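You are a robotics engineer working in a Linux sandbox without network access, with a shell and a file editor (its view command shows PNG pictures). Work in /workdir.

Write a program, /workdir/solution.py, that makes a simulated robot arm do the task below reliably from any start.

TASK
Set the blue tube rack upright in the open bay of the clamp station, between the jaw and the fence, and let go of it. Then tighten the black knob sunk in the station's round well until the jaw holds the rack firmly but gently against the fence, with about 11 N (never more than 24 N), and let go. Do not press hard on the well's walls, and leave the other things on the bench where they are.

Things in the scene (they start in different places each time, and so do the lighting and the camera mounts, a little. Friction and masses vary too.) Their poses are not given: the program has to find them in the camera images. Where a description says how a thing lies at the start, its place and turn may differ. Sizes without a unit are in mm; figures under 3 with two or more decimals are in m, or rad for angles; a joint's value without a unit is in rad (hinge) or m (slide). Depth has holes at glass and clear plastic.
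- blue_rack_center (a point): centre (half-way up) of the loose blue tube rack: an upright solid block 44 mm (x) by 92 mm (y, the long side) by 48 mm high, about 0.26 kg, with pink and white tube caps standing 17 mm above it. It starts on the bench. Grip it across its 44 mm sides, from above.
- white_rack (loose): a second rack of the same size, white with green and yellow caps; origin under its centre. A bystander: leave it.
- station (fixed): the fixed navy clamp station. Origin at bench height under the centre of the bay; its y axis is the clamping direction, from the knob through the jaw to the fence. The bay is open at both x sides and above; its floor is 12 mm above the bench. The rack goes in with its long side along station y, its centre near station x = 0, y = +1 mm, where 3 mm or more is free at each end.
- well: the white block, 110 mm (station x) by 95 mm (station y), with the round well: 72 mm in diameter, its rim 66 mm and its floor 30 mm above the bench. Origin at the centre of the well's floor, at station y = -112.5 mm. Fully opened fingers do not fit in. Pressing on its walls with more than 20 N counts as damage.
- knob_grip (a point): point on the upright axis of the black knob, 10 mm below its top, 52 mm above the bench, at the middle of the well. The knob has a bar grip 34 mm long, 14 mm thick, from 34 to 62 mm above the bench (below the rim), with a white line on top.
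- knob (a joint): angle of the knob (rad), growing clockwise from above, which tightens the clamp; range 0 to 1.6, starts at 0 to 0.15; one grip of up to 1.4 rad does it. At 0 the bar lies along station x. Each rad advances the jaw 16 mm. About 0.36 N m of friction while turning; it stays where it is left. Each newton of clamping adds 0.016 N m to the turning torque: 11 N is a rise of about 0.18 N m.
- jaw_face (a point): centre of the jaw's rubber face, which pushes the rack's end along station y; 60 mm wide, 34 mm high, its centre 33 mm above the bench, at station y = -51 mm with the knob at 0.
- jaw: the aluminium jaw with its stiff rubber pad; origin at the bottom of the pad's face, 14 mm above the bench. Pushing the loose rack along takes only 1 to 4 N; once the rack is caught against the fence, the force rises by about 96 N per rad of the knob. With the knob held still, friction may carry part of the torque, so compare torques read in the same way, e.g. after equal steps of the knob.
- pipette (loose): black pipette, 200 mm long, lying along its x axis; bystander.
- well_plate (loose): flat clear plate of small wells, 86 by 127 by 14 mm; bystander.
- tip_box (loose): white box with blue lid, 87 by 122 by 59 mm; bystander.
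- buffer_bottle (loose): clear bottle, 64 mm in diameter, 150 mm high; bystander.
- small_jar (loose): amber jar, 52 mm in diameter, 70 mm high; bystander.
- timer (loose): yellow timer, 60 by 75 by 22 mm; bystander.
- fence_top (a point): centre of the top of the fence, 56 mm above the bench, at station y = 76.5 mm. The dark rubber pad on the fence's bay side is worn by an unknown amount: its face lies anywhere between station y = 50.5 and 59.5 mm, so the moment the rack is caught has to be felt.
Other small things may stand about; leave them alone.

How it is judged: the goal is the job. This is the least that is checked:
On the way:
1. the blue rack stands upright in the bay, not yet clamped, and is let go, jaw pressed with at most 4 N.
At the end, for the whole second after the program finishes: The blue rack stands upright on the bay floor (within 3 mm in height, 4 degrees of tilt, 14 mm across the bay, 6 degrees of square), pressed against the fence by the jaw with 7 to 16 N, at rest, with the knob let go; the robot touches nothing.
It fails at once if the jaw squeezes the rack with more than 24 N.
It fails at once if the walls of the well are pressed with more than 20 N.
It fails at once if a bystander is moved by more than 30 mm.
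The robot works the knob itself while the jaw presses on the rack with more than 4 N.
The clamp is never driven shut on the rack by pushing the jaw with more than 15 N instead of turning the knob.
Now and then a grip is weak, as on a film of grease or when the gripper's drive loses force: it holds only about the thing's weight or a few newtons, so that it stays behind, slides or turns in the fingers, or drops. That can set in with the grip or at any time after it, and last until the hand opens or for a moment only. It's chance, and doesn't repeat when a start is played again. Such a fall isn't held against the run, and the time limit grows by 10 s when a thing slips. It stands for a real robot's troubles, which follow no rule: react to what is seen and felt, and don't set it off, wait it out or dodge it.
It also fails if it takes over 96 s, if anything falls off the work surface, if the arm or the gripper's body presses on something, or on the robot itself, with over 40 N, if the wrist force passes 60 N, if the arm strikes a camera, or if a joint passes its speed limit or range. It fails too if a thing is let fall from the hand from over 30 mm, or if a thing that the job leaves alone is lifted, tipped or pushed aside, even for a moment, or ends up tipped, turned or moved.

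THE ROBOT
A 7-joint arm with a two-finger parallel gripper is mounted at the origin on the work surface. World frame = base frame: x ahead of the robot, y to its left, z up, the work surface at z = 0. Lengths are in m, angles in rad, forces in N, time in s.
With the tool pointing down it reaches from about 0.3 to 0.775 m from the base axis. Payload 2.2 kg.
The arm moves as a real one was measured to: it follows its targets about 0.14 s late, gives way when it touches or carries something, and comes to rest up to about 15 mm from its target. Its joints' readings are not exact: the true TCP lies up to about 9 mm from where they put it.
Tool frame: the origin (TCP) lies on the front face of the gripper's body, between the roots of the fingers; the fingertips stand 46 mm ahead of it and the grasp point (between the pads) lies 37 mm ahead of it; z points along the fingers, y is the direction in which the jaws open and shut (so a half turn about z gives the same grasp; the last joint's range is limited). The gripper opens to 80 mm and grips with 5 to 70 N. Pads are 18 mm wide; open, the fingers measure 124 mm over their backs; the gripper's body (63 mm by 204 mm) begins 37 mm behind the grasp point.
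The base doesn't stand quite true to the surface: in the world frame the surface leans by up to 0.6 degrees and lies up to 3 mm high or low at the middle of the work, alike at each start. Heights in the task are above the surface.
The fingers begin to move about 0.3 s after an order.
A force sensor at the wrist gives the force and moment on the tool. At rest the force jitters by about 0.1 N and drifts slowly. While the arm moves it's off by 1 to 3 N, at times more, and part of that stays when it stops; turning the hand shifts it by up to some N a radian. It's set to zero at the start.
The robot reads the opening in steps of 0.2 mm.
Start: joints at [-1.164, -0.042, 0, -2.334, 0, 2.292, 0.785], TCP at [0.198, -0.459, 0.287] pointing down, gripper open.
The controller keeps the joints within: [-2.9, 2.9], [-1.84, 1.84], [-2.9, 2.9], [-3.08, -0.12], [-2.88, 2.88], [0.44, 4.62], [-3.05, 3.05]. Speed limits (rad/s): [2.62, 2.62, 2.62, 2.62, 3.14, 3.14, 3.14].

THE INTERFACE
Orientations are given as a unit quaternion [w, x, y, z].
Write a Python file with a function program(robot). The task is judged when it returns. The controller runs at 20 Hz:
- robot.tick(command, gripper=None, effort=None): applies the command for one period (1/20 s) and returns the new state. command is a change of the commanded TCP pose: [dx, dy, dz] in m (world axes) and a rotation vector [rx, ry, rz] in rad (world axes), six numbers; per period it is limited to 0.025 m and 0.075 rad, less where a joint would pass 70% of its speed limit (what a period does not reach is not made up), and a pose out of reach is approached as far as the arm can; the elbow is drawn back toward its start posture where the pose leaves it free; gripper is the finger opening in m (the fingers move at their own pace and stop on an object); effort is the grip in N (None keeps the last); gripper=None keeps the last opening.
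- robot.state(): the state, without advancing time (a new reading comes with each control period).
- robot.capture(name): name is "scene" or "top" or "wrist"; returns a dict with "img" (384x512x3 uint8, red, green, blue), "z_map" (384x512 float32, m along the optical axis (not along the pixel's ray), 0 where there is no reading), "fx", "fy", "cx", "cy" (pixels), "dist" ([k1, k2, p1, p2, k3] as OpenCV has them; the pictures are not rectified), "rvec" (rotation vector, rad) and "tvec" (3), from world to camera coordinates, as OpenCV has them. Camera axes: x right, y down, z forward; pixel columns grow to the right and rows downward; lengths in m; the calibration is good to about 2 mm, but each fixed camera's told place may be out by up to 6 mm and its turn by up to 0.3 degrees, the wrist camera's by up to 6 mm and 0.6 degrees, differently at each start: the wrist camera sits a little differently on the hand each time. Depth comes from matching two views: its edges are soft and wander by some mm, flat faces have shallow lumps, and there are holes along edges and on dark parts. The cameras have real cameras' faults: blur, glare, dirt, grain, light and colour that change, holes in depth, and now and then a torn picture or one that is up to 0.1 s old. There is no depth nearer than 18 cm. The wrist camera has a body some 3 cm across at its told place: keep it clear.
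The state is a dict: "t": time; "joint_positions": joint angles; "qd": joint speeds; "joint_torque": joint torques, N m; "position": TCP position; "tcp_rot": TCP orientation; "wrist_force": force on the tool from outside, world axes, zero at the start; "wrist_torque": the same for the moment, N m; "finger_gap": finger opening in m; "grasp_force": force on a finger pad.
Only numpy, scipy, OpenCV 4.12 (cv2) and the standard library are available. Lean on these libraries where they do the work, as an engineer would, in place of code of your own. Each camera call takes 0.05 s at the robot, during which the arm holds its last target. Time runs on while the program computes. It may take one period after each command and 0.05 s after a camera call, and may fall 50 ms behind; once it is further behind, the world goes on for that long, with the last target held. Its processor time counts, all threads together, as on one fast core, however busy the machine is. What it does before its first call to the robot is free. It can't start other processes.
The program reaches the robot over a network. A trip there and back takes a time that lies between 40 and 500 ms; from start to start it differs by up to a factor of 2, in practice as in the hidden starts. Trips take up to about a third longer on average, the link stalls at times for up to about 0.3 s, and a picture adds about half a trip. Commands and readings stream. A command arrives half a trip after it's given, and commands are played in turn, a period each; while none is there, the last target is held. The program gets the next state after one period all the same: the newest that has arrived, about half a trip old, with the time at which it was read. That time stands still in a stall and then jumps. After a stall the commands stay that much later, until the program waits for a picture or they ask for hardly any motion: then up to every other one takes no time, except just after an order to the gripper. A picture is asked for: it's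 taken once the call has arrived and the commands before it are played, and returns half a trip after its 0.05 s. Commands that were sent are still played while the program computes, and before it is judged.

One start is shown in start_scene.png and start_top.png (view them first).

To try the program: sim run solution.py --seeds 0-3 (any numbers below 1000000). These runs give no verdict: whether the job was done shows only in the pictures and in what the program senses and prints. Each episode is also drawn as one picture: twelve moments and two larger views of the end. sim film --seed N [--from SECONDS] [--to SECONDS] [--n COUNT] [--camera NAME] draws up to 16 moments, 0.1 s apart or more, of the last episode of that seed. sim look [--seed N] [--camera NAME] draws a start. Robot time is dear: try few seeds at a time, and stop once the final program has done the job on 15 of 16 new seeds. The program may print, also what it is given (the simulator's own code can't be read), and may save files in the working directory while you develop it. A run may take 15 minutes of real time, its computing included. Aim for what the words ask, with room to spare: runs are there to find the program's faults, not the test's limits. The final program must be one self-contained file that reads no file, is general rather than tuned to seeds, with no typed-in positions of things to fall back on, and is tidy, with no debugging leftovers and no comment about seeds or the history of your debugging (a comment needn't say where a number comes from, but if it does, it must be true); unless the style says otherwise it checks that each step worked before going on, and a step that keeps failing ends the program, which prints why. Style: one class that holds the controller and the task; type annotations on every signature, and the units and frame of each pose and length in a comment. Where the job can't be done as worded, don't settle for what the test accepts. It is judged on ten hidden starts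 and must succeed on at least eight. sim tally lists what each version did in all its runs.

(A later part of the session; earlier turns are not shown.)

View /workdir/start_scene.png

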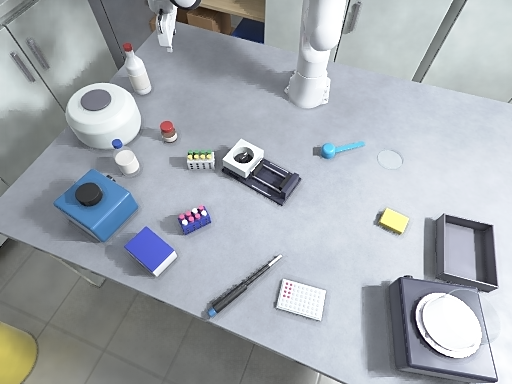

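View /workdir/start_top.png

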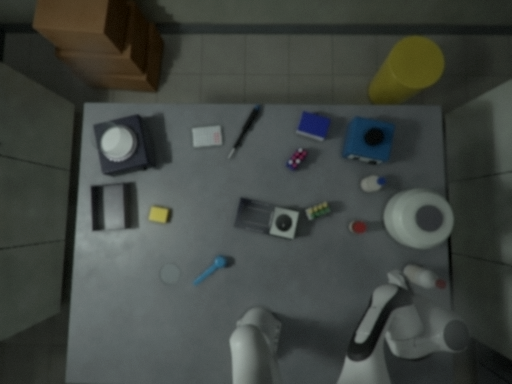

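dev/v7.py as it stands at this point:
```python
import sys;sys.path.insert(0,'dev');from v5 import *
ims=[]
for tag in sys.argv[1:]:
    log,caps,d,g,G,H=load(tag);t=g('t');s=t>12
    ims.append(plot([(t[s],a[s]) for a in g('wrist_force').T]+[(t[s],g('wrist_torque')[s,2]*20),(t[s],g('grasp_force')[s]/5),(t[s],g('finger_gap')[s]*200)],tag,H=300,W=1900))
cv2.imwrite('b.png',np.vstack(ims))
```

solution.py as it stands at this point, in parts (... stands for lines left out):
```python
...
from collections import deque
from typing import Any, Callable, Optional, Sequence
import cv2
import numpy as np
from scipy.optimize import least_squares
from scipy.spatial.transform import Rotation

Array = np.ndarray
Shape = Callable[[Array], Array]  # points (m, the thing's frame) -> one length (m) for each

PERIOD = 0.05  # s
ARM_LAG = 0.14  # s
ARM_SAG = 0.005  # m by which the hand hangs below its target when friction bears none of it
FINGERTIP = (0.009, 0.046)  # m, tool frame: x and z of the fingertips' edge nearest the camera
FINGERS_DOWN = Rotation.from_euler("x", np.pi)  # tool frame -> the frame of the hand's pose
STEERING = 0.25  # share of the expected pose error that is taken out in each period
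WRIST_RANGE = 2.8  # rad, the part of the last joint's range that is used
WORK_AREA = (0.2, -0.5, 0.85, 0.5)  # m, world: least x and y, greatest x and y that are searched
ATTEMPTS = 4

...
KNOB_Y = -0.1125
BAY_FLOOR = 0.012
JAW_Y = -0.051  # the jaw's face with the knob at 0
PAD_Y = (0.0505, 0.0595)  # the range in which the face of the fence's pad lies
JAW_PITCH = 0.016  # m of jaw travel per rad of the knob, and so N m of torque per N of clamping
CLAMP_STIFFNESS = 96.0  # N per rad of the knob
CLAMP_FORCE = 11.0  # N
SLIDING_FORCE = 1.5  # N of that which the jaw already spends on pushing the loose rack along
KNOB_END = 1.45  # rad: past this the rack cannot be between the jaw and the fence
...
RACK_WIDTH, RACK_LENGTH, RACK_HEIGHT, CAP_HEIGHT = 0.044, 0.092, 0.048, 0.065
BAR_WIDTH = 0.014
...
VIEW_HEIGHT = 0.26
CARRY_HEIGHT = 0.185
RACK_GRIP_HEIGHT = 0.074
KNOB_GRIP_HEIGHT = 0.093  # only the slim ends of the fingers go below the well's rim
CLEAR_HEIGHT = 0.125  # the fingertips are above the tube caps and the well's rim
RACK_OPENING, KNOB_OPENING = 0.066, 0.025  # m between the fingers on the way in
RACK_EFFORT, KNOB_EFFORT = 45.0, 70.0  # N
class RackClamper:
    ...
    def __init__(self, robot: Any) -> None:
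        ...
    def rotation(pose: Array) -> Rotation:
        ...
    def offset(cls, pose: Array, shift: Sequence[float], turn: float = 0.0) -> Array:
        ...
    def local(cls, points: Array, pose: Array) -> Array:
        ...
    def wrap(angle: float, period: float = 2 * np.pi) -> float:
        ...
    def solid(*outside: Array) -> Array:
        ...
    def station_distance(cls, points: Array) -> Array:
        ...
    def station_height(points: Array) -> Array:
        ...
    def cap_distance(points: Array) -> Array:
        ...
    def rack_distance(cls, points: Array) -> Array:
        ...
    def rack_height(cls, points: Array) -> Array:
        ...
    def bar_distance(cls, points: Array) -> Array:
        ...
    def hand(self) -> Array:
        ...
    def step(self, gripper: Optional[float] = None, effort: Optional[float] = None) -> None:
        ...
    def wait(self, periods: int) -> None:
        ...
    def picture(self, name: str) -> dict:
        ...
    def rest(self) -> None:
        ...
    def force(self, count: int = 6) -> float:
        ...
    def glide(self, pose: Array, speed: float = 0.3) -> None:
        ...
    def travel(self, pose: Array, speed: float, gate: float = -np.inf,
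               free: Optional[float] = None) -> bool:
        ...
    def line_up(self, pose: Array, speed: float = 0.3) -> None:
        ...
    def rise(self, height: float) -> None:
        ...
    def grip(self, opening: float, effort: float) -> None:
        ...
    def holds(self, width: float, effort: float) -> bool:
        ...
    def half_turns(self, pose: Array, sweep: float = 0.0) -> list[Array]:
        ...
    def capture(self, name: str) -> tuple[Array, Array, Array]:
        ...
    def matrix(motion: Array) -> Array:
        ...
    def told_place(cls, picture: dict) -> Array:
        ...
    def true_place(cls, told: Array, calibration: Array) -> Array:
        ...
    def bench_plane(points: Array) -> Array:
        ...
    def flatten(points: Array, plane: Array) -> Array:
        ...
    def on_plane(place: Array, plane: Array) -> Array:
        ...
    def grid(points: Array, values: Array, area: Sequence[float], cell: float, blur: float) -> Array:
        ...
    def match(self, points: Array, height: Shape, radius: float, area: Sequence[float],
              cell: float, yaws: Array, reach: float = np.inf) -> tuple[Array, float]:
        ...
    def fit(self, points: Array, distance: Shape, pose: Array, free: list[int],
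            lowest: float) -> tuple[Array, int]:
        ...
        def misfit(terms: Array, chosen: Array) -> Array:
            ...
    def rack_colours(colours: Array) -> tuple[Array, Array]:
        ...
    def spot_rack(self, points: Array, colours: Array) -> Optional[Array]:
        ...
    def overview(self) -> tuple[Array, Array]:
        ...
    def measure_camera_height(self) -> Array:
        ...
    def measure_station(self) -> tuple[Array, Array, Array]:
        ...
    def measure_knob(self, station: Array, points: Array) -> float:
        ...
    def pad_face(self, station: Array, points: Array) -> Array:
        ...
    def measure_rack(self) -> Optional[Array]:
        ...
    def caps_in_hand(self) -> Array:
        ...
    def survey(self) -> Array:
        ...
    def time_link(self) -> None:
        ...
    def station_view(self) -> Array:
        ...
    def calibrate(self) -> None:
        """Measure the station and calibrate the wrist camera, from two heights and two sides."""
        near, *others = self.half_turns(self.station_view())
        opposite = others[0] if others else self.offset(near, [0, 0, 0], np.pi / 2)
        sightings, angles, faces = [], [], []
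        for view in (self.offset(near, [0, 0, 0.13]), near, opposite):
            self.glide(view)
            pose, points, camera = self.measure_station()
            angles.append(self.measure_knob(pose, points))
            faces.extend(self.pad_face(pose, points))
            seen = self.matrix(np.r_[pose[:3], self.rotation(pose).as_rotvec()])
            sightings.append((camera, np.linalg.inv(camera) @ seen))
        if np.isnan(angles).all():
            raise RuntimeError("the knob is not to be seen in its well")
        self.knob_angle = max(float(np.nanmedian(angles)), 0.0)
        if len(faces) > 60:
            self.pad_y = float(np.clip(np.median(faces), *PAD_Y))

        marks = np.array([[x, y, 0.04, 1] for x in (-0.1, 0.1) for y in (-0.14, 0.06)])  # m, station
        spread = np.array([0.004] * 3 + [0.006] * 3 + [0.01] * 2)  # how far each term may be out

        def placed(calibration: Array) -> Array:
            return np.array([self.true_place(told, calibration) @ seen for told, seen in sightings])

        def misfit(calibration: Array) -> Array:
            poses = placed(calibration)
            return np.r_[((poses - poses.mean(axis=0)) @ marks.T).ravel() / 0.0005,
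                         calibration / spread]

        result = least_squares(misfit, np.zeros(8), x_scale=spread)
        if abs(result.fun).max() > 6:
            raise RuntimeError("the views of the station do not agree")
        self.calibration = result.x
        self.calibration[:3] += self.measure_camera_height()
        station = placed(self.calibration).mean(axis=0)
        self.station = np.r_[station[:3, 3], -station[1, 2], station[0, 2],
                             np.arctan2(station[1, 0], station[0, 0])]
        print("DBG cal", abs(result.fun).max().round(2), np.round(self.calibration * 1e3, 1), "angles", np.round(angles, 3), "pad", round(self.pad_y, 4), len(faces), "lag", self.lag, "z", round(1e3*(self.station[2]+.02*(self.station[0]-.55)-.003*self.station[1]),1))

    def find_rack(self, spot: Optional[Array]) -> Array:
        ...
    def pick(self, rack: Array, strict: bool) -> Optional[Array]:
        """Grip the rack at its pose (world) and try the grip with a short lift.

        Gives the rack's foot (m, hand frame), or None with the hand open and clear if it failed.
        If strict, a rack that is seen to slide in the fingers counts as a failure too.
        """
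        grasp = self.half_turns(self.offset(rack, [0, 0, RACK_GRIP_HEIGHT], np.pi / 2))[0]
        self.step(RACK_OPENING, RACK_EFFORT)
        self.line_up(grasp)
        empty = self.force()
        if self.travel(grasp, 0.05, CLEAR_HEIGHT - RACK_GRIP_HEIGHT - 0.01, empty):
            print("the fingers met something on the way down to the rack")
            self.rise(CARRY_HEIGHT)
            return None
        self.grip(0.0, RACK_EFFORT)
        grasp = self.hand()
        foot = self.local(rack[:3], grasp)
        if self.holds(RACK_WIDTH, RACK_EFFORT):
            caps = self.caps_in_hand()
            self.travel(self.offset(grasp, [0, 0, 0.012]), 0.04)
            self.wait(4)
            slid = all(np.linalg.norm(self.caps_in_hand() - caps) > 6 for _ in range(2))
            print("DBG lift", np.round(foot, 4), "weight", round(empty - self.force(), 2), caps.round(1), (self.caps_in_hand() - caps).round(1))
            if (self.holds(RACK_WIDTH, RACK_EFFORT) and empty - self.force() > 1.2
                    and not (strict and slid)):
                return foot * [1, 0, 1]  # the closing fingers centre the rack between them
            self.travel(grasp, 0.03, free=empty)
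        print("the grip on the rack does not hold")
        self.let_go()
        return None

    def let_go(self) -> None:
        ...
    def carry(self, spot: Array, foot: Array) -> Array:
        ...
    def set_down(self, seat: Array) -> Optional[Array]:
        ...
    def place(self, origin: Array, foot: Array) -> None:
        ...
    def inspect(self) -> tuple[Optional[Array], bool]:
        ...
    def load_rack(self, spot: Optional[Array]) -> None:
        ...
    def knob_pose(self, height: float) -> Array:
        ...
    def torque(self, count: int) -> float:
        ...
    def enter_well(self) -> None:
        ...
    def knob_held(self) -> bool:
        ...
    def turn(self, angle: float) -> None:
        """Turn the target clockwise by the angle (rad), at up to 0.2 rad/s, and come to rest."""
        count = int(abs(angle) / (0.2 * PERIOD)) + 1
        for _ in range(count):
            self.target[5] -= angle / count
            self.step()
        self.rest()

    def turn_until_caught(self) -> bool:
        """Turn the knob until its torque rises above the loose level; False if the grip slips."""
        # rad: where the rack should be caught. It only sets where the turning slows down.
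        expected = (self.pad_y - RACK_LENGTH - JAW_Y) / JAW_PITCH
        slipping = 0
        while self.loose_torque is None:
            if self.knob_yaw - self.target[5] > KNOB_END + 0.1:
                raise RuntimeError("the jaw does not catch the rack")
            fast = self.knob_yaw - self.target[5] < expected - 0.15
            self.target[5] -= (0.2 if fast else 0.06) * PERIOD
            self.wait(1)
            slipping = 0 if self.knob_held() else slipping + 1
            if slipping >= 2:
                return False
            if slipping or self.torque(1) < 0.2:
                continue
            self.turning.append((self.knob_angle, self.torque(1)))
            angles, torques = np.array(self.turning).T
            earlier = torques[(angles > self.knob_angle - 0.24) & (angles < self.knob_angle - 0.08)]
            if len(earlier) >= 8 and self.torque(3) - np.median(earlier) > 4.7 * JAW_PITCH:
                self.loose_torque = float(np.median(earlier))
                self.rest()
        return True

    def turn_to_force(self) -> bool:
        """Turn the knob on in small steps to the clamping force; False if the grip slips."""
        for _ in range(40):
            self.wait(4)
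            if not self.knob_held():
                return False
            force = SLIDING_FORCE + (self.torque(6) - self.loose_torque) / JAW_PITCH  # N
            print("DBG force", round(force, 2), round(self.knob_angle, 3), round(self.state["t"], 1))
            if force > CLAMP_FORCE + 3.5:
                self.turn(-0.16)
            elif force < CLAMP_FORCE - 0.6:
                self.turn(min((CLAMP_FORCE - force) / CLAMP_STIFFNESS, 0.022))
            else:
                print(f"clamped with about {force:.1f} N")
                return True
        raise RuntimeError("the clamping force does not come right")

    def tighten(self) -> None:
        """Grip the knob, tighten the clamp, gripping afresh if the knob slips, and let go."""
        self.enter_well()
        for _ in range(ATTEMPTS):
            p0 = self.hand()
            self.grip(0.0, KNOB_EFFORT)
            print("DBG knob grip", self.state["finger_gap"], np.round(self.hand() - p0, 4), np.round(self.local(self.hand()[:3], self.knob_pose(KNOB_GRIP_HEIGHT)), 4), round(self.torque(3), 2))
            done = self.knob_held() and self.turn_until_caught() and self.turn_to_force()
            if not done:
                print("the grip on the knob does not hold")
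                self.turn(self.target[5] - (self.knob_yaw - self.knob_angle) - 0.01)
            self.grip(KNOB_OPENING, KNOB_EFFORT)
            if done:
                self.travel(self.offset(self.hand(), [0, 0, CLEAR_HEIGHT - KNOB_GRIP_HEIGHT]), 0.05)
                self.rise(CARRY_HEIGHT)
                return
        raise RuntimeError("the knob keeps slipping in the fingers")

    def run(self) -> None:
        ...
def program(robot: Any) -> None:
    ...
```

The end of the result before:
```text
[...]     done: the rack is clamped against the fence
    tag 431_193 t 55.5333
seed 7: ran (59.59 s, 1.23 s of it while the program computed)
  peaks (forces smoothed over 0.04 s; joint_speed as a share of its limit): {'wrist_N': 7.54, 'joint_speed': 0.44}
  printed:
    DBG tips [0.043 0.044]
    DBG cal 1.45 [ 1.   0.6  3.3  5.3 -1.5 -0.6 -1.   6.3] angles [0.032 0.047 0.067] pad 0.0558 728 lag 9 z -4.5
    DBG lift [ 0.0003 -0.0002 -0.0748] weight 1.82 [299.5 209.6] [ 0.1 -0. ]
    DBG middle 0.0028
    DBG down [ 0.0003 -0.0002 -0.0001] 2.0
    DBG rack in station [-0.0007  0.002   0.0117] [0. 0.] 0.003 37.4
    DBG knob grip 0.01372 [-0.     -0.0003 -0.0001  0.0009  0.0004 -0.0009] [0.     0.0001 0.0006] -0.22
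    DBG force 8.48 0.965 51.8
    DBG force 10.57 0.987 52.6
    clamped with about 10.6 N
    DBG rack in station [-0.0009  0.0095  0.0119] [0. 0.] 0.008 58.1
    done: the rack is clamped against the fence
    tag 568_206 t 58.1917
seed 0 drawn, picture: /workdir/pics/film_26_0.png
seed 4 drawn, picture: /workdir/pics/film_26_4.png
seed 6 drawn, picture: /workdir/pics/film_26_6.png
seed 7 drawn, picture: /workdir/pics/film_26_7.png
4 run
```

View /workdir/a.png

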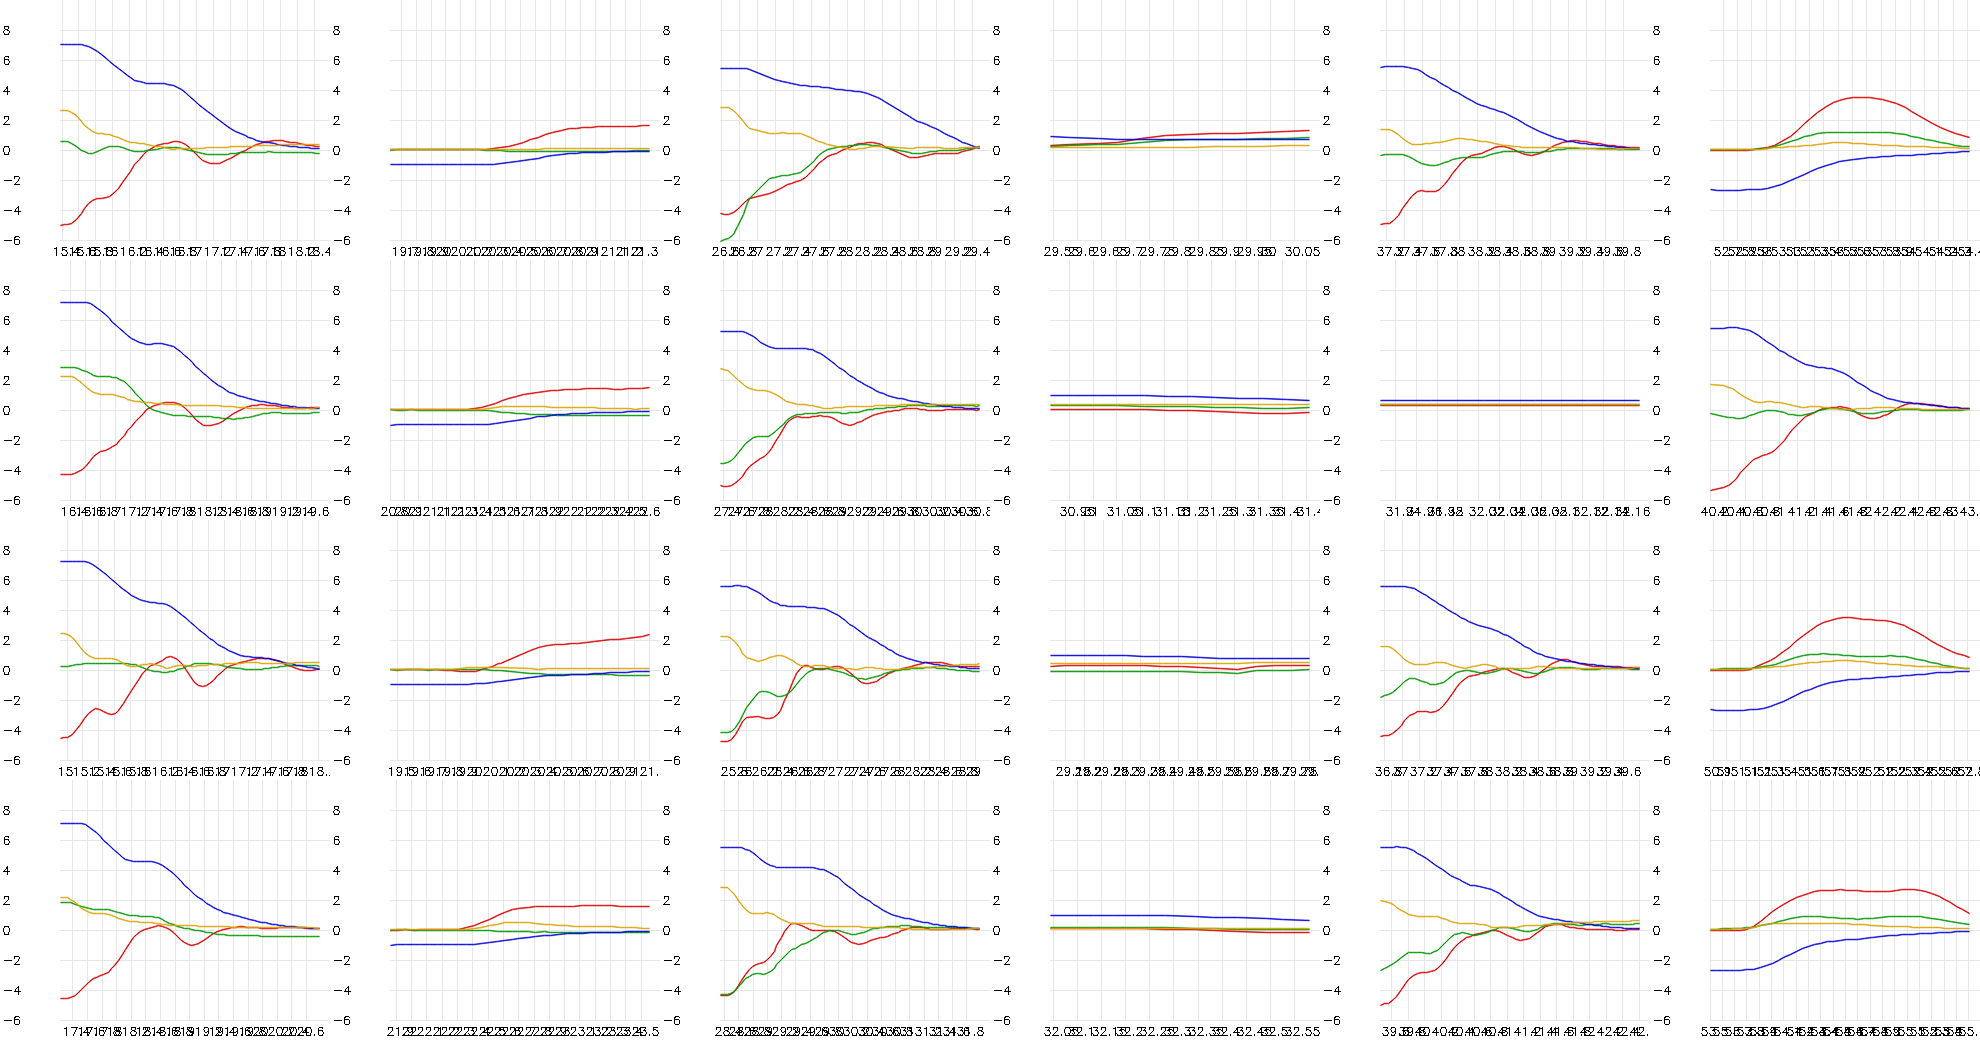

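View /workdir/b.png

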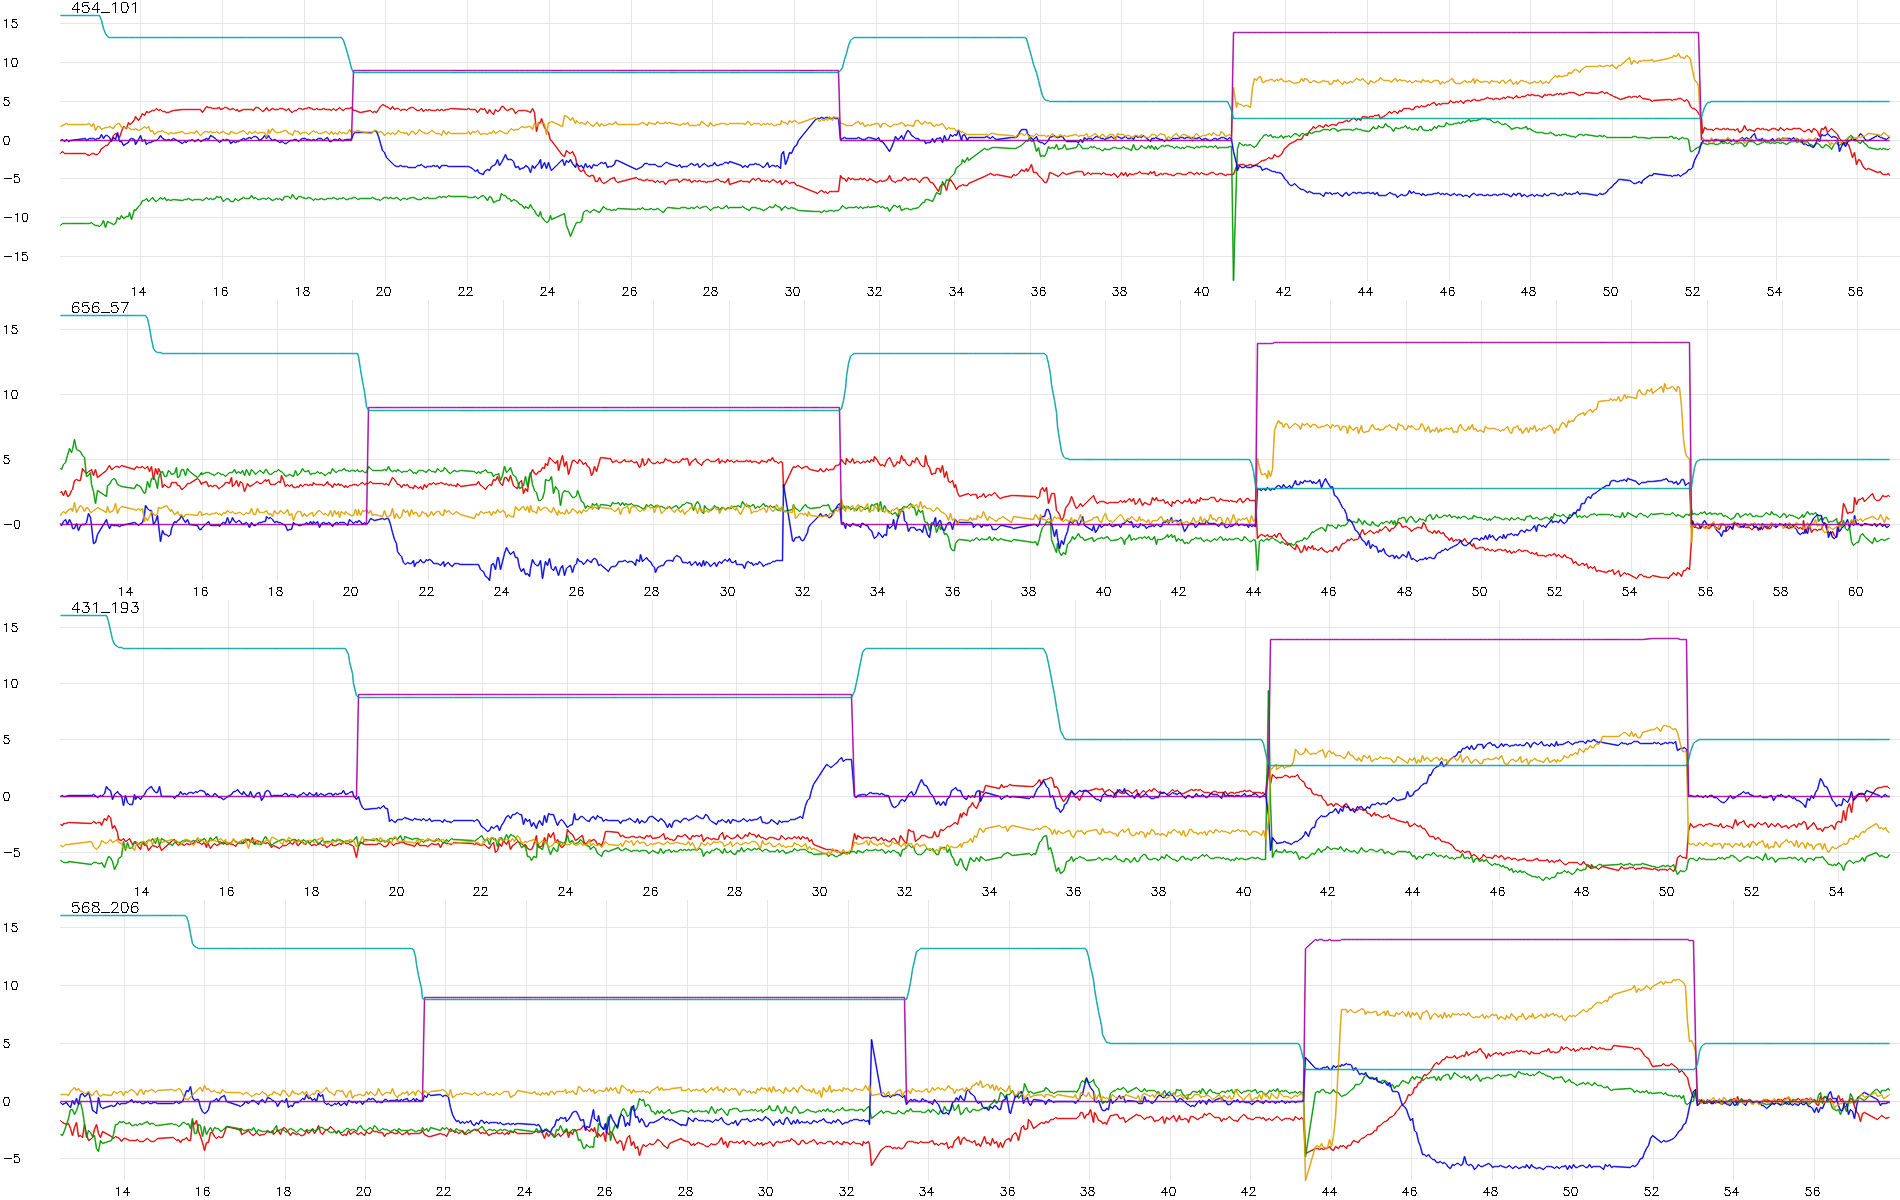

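```bash
cd /workdir; cat dev/e.py - > dev/ed.py <<'EOF'
rep('FINGERTIP = (0.009, 0.046)  # m, tool frame: x and z of the fingertips\' edge nearest the camera','FINGERTIP = (0.009, 0.045)  # m, tool frame: x and z of the fingertips\' outline, seen from the wrist')
rep('abs(result.fun).max() > 6:','abs(result.fun).max() > 10:')
between('            slid = all(','                return foot *','''            steady = any(np.linalg.norm(self.caps_in_hand() - caps) < 6 for _ in range(2))  # pixels
            borne = empty - self.force() > 1.2 and (not strict or np.isnan(caps).any())
            print("DBG lift", np.round(foot, 4), "weight", round(empty - self.force(), 2), caps.round(1), steady)
            if self.holds(RACK_WIDTH, RACK_EFFORT) and (steady or borne):
''')
rep('If strict, a rack that is seen to slide in the fingers counts as a failure too.','If strict, feeling its weight is not enough where the rack is seen to slide in the fingers.')
save()
EOF
python3 dev/ed.py
cat > dev/fault.py <<'E'

_tick=_Rec.tick
F={'n':0,'phase':0,'k':0}
def _ft(s,c,g=None,e=None):
    o=s.o;st=o.state;fn=[f.name for f in _tb.extract_stack()]
    if 'knobA' in FAULT and 'tighten' in fn:
        if F['k']==0 and o.knob_angle>0.4: F['k']=1;e=5.0;print('INJ weak knob fast',st['t'])
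        elif F['k']==1 and o.loose_torque is not None and 'turn' in fn and 'turn_to_force' in fn: F['k']=2;e=5.0;print('INJ weak knob step',st['t'])
    if 'knobB' in FAULT and 'tighten' in fn:
        if F['k']==0 and len(o.turning)>60 and 'turn_until_caught' in fn and o.torque(3)-np.median(np.array(o.turning)[-60:,1])>.04: F['k']=1;e=5.0;print('INJ momentary weak knob',st['t'])
        elif 1<=F['k']<8:
            F['k']+=1
            if F['k']==8 and e is None:e=70.
    if 'over' in FAULT and 'turn_to_force' in fn and F['k']==0: F['k']=1;o.target[5]-=.075;print('INJ overturn')
    if 'nogrip' in FAULT and 'pick' in fn and g==0.0 and F['n']==0: F['n']=1;g=0.0445;print('INJ no grip')
    if 'drop' in FAULT and F['n']<DROP+6 and ('place' in fn):
        F['n']+=1
        if F['n']==DROP:g=0.05;print('INJ drop',st['t'])
        if F['n']==DROP+6:g=0.0
    st=s.r.tick(c,g,e); s.log.append((dict(st),s.o.target.copy(),'',g,None)); return st
_Rec.tick=_ft
if 'shift' in FAULT:
    _pl=RackClamper.place
    RackClamper.place=lambda s,o,f:_pl(s,o,f+[SHIFT,0,0])
E
mk(){ (cat solution.py dev/wrap.py; echo "$1"; cat dev/fault.py) > dev/f.py; sim run dev/f.py --seeds $2; }
(mk "FAULT='knobA shift';SHIFT=.009" 8; mk "FAULT='knobB nogrip'" 9;  mk "FAULT='over drop';DROP=48" 10) | tee out.txt;python3 dev/v7.py $(grep -oP 'tag \K\S+' out.txt)
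```

View /workdir/b.png

```text
seed 8: stopped at 94.36 s: the program stopped with an error, or used up its computing time (94.36 s, 1.18 s of it while the program computed)
  peaks (forces smoothed over 0.04 s; joint_speed as a share of its limit): {'wrist_N': 8.33, 'joint_speed': 0.5}
  printed:
    Traceback (most recent call last):
      File "/workdir/dev/f.py", line 912, in program
        _pk.dump((r.log,r.caps,{k:v for k,v in o.__dict__.items() if k not in('robot','rays') and not callable(v)}),open(f'/workdir/data/r_{tag}.pkl','wb'))
        ~~~~~~~~^^^^^^^^^^^^^^^^^^^^^^^^^^^^^^^^^^^^^^^^^^^^^^^^^^^^^^^^^^^^^^^^^^^^^^^^^^^^^^^^^^^^^^^^^^^^^^^^^^^^^^^^^^^^^^^^^^^^^^^^^^^^^^^^^^^^^^^^^^^^
    OSError: [Errno 27] File too large
    DBG tips [0.0429 0.0426]
    DBG cal 0.73 [ 1.6 -0.3  2.7  1.7 -4.3 -1.7  7.3  3.3] angles [0.03  0.066 0.036] pad 0.0577 801 lag 9 z -2.8
    DBG lift [ 0.0004  0.0002 -0.0744] weight 2.97 [288.9 182.4] True
    DBG middle 0.0036
    DBG down [ 0.0002 -0.      0.0364] 10.2
    the rack's end caught on the jaw or the fence
    DBG down [ 0.0001 -0.0003 -0.0002] 2.4
    DBG rack in station [ 0.0009 -0.0033  0.0113] [0. 0.] 0.002 40.5
    DBG knob grip 0.01372 [-0.      0.0004 -0.      0.0002 -0.      0.0008] [-0.0002 -0.0005  0.0007] 0.25
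    DBG force 9.17 0.176 48.3
    DBG force 9.16 0.195 49.0
    DBG force 9.36 0.215 49.8
    DBG force 9.16 0.233 50.6
    DBG force 9.32 0.252 51.3
    DBG force 9.16 0.27 52.1
    DBG force 10.05 0.289 52.8
    DBG force 9.52 0.3 53.5
    DBG force 8.87 0.315 54.2
    DBG force 9.04 0.337 55.0
    DBG force 9.02 0.358 55.8
    DBG force 9.36 0.378 56.8
    DBG force 8.86 0.396 57.7
    DBG force 9.32 0.417 58.5
    INJ weak knob fast 58.5083
    INJ weak knob step 58.5583
    the grip on the knob does not hold
    DBG knob grip 0.01372 [-0.      0.      0.      0.      0.      0.0001] [-0.0001 -0.0004  0.0007] 0.34
    DBG force 6.35 0.42 61.8
    DBG force 6.32 0.42 62.6
    DBG force 8.47 0.431 63.4
    DBG force 8.76 0.452 64.2
    DBG force 9.38 0.474 65.0
    DBG force 9.26 0.491 65.7
    DBG force 9.0 0.508 66.5
    DBG force 9.08 0.529 67.2
    DBG force 8.7 0.549 68.0
    DBG force 8.52 0.571 68.8
    DBG force 8.72 0.592 69.6
    DBG force 8.81 0.614 70.4
    DBG force 8.6 0.636 71.2
    DBG force 8.52 0.658 72.0
    DBG force 8.73 0.68 72.8
    DBG force 8.59 0.702 73.5
    DBG force 8.09 0.724 74.3
    DBG force 7.93 0.746 75.1
    DBG force 8.09 0.768 76.0
    DBG force 8.06 0.79 76.8
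    DBG force 8.44 0.812 77.6
    DBG force 8.17 0.834 78.3
    DBG force 8.25 0.856 79.1
    DBG force 8.24 0.878 79.9
    DBG force 8.03 0.9 80.7
    DBG force 8.12 0.922 81.5
    DBG force 7.52 0.944 82.3
    DBG force 7.62 0.966 83.1
    DBG force 7.99 0.988 83.9
    DBG force 7.97 1.01 84.7
    DBG force 7.84 1.032 85.5
    DBG force 7.79 1.054 86.3
    DBG force 7.91 1.076 87.1
    DBG force 9.77 1.096 87.9
    DBG force 10.44 1.109 88.7
    clamped with about 10.4 N
    DBG rack in station [0.0009 0.0119 0.0113] [0. 0.] -0.007 94.2
    done: the rack is clamped against the fence
    tag 478_200 t 94.3167
seed 8 drawn, picture: /workdir/pics/film_27_8.png
1 run
seed 9: ran (76.93 s, 1.41 s of it while the program computed)
  peaks (forces smoothed over 0.04 s; joint_speed as a share of its limit): {'wrist_N': 4.38, 'joint_speed': 0.44}
  printed:
    DBG tips [0.0418 0.0426]
    DBG cal 0.96 [-3.2 -0.2  3.6 -5.8 -1.9 -0.1  8.5  4.3] angles [0.216 0.122 0.151] pad 0.0593 764 lag 9 z -2.2
    INJ no grip
    the grip on the rack does not hold
    DBG lift [ 0.0004 -0.0005 -0.0748] weight 3.48 [285.9 197.7] True
    DBG middle 0.0054
    DBG down [ 0.0001 -0.0005 -0.0004] 3.8
    DBG rack in station [0.0012 0.0066 0.011 ] [0. 0.] -0.003 48.3
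    DBG knob grip 0.01372 [-0.0001  0.0001 -0.0002  0.0048  0.0001  0.0005] [0.0001 0.     0.0005] 0.16
    INJ momentary weak knob 64.2583
    the grip on the knob does not hold
    DBG knob grip 0.01372 [-0.0003  0.0002  0.      0.0018  0.0013  0.0013] [-0.0001 -0.0005  0.0004] 0.39
    DBG force 8.5 1.258 68.7
    DBG force 10.71 1.278 69.5
    clamped with about 10.7 N
    DBG rack in station [0.0017 0.0142 0.0115] [0. 0.] -0.006 75.4
    done: the rack is clamped against the fence
    tag 613_88 t 75.525
seed 9 drawn, picture: /workdir/pics/film_28_9.png
1 run
seed 10: ran (74.02 s, 1.5 s of it while the program computed)
  peaks (forces smoothed over 0.04 s; joint_speed as a share of its limit): {'wrist_N': 8.93, 'joint_speed': 0.45}
  printed:
    DBG tips [0.0467 0.0475]
    DBG cal 1.12 [ 2.1 -1.6 -2.3  0.2  5.1  1.5  5.   1.2] angles [0.118 0.131 0.124] pad 0.0585 369 lag 8 z -3.5
    DBG lift [-0.0003  0.0008 -0.0747] weight 2.13 [289.8 182.1] True
    DBG middle 0.0047
    INJ drop 24.625
    the rack fell from the hand
    DBG rack in station [-0.0238  0.0062  0.0115] [0. 0.] -0.012 29.3
    the rack is not seated in the bay
    DBG lift [ 0.0008  0.0006 -0.0747] weight 2.15 [288.1 183.2] True
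    DBG middle 0.0047
    DBG down [ 0.0003 -0.0004 -0.0002] 3.3
    DBG rack in station [-0.      0.0055  0.0119] [0. 0.] 0.005 51.4
    DBG knob grip 0.01372 [ 0.0003  0.0009  0.0001 -0.0001 -0.0008  0.0014] [-0.0001 -0.001   0.0007] 0.18
    INJ overturn
    DBG force 7.46 1.134 65.8
    DBG force 9.45 1.156 66.6
    DBG force 11.43 1.172 67.3
    clamped with about 11.4 N
    DBG rack in station [-0.0003  0.0124  0.0118] [0. 0.] -0.0 72.5
    done: the rack is clamped against the fence
    tag 569_167 t 72.6417
seed 10 drawn, picture: /workdir/pics/film_29_10.png
1 run
Traceback (most recent call last):
  File "/workdir/dev/v7.py", line 4, in <module>
    log,caps,d,g,G,H=load(tag);t=g('t');s=t>12
                     ~~~~^^^^^
  File "/workdir/dev/v5.py", line 4, in load
    log,caps,d=pickle.load(open(f'data/r_{tag}.pkl','rb'))
               ~~~~~~~~~~~^^^^^^^^^^^^^^^^^^^^^^^^^^^^^^^^
_pickle.UnpicklingError: pickle data was truncated
```

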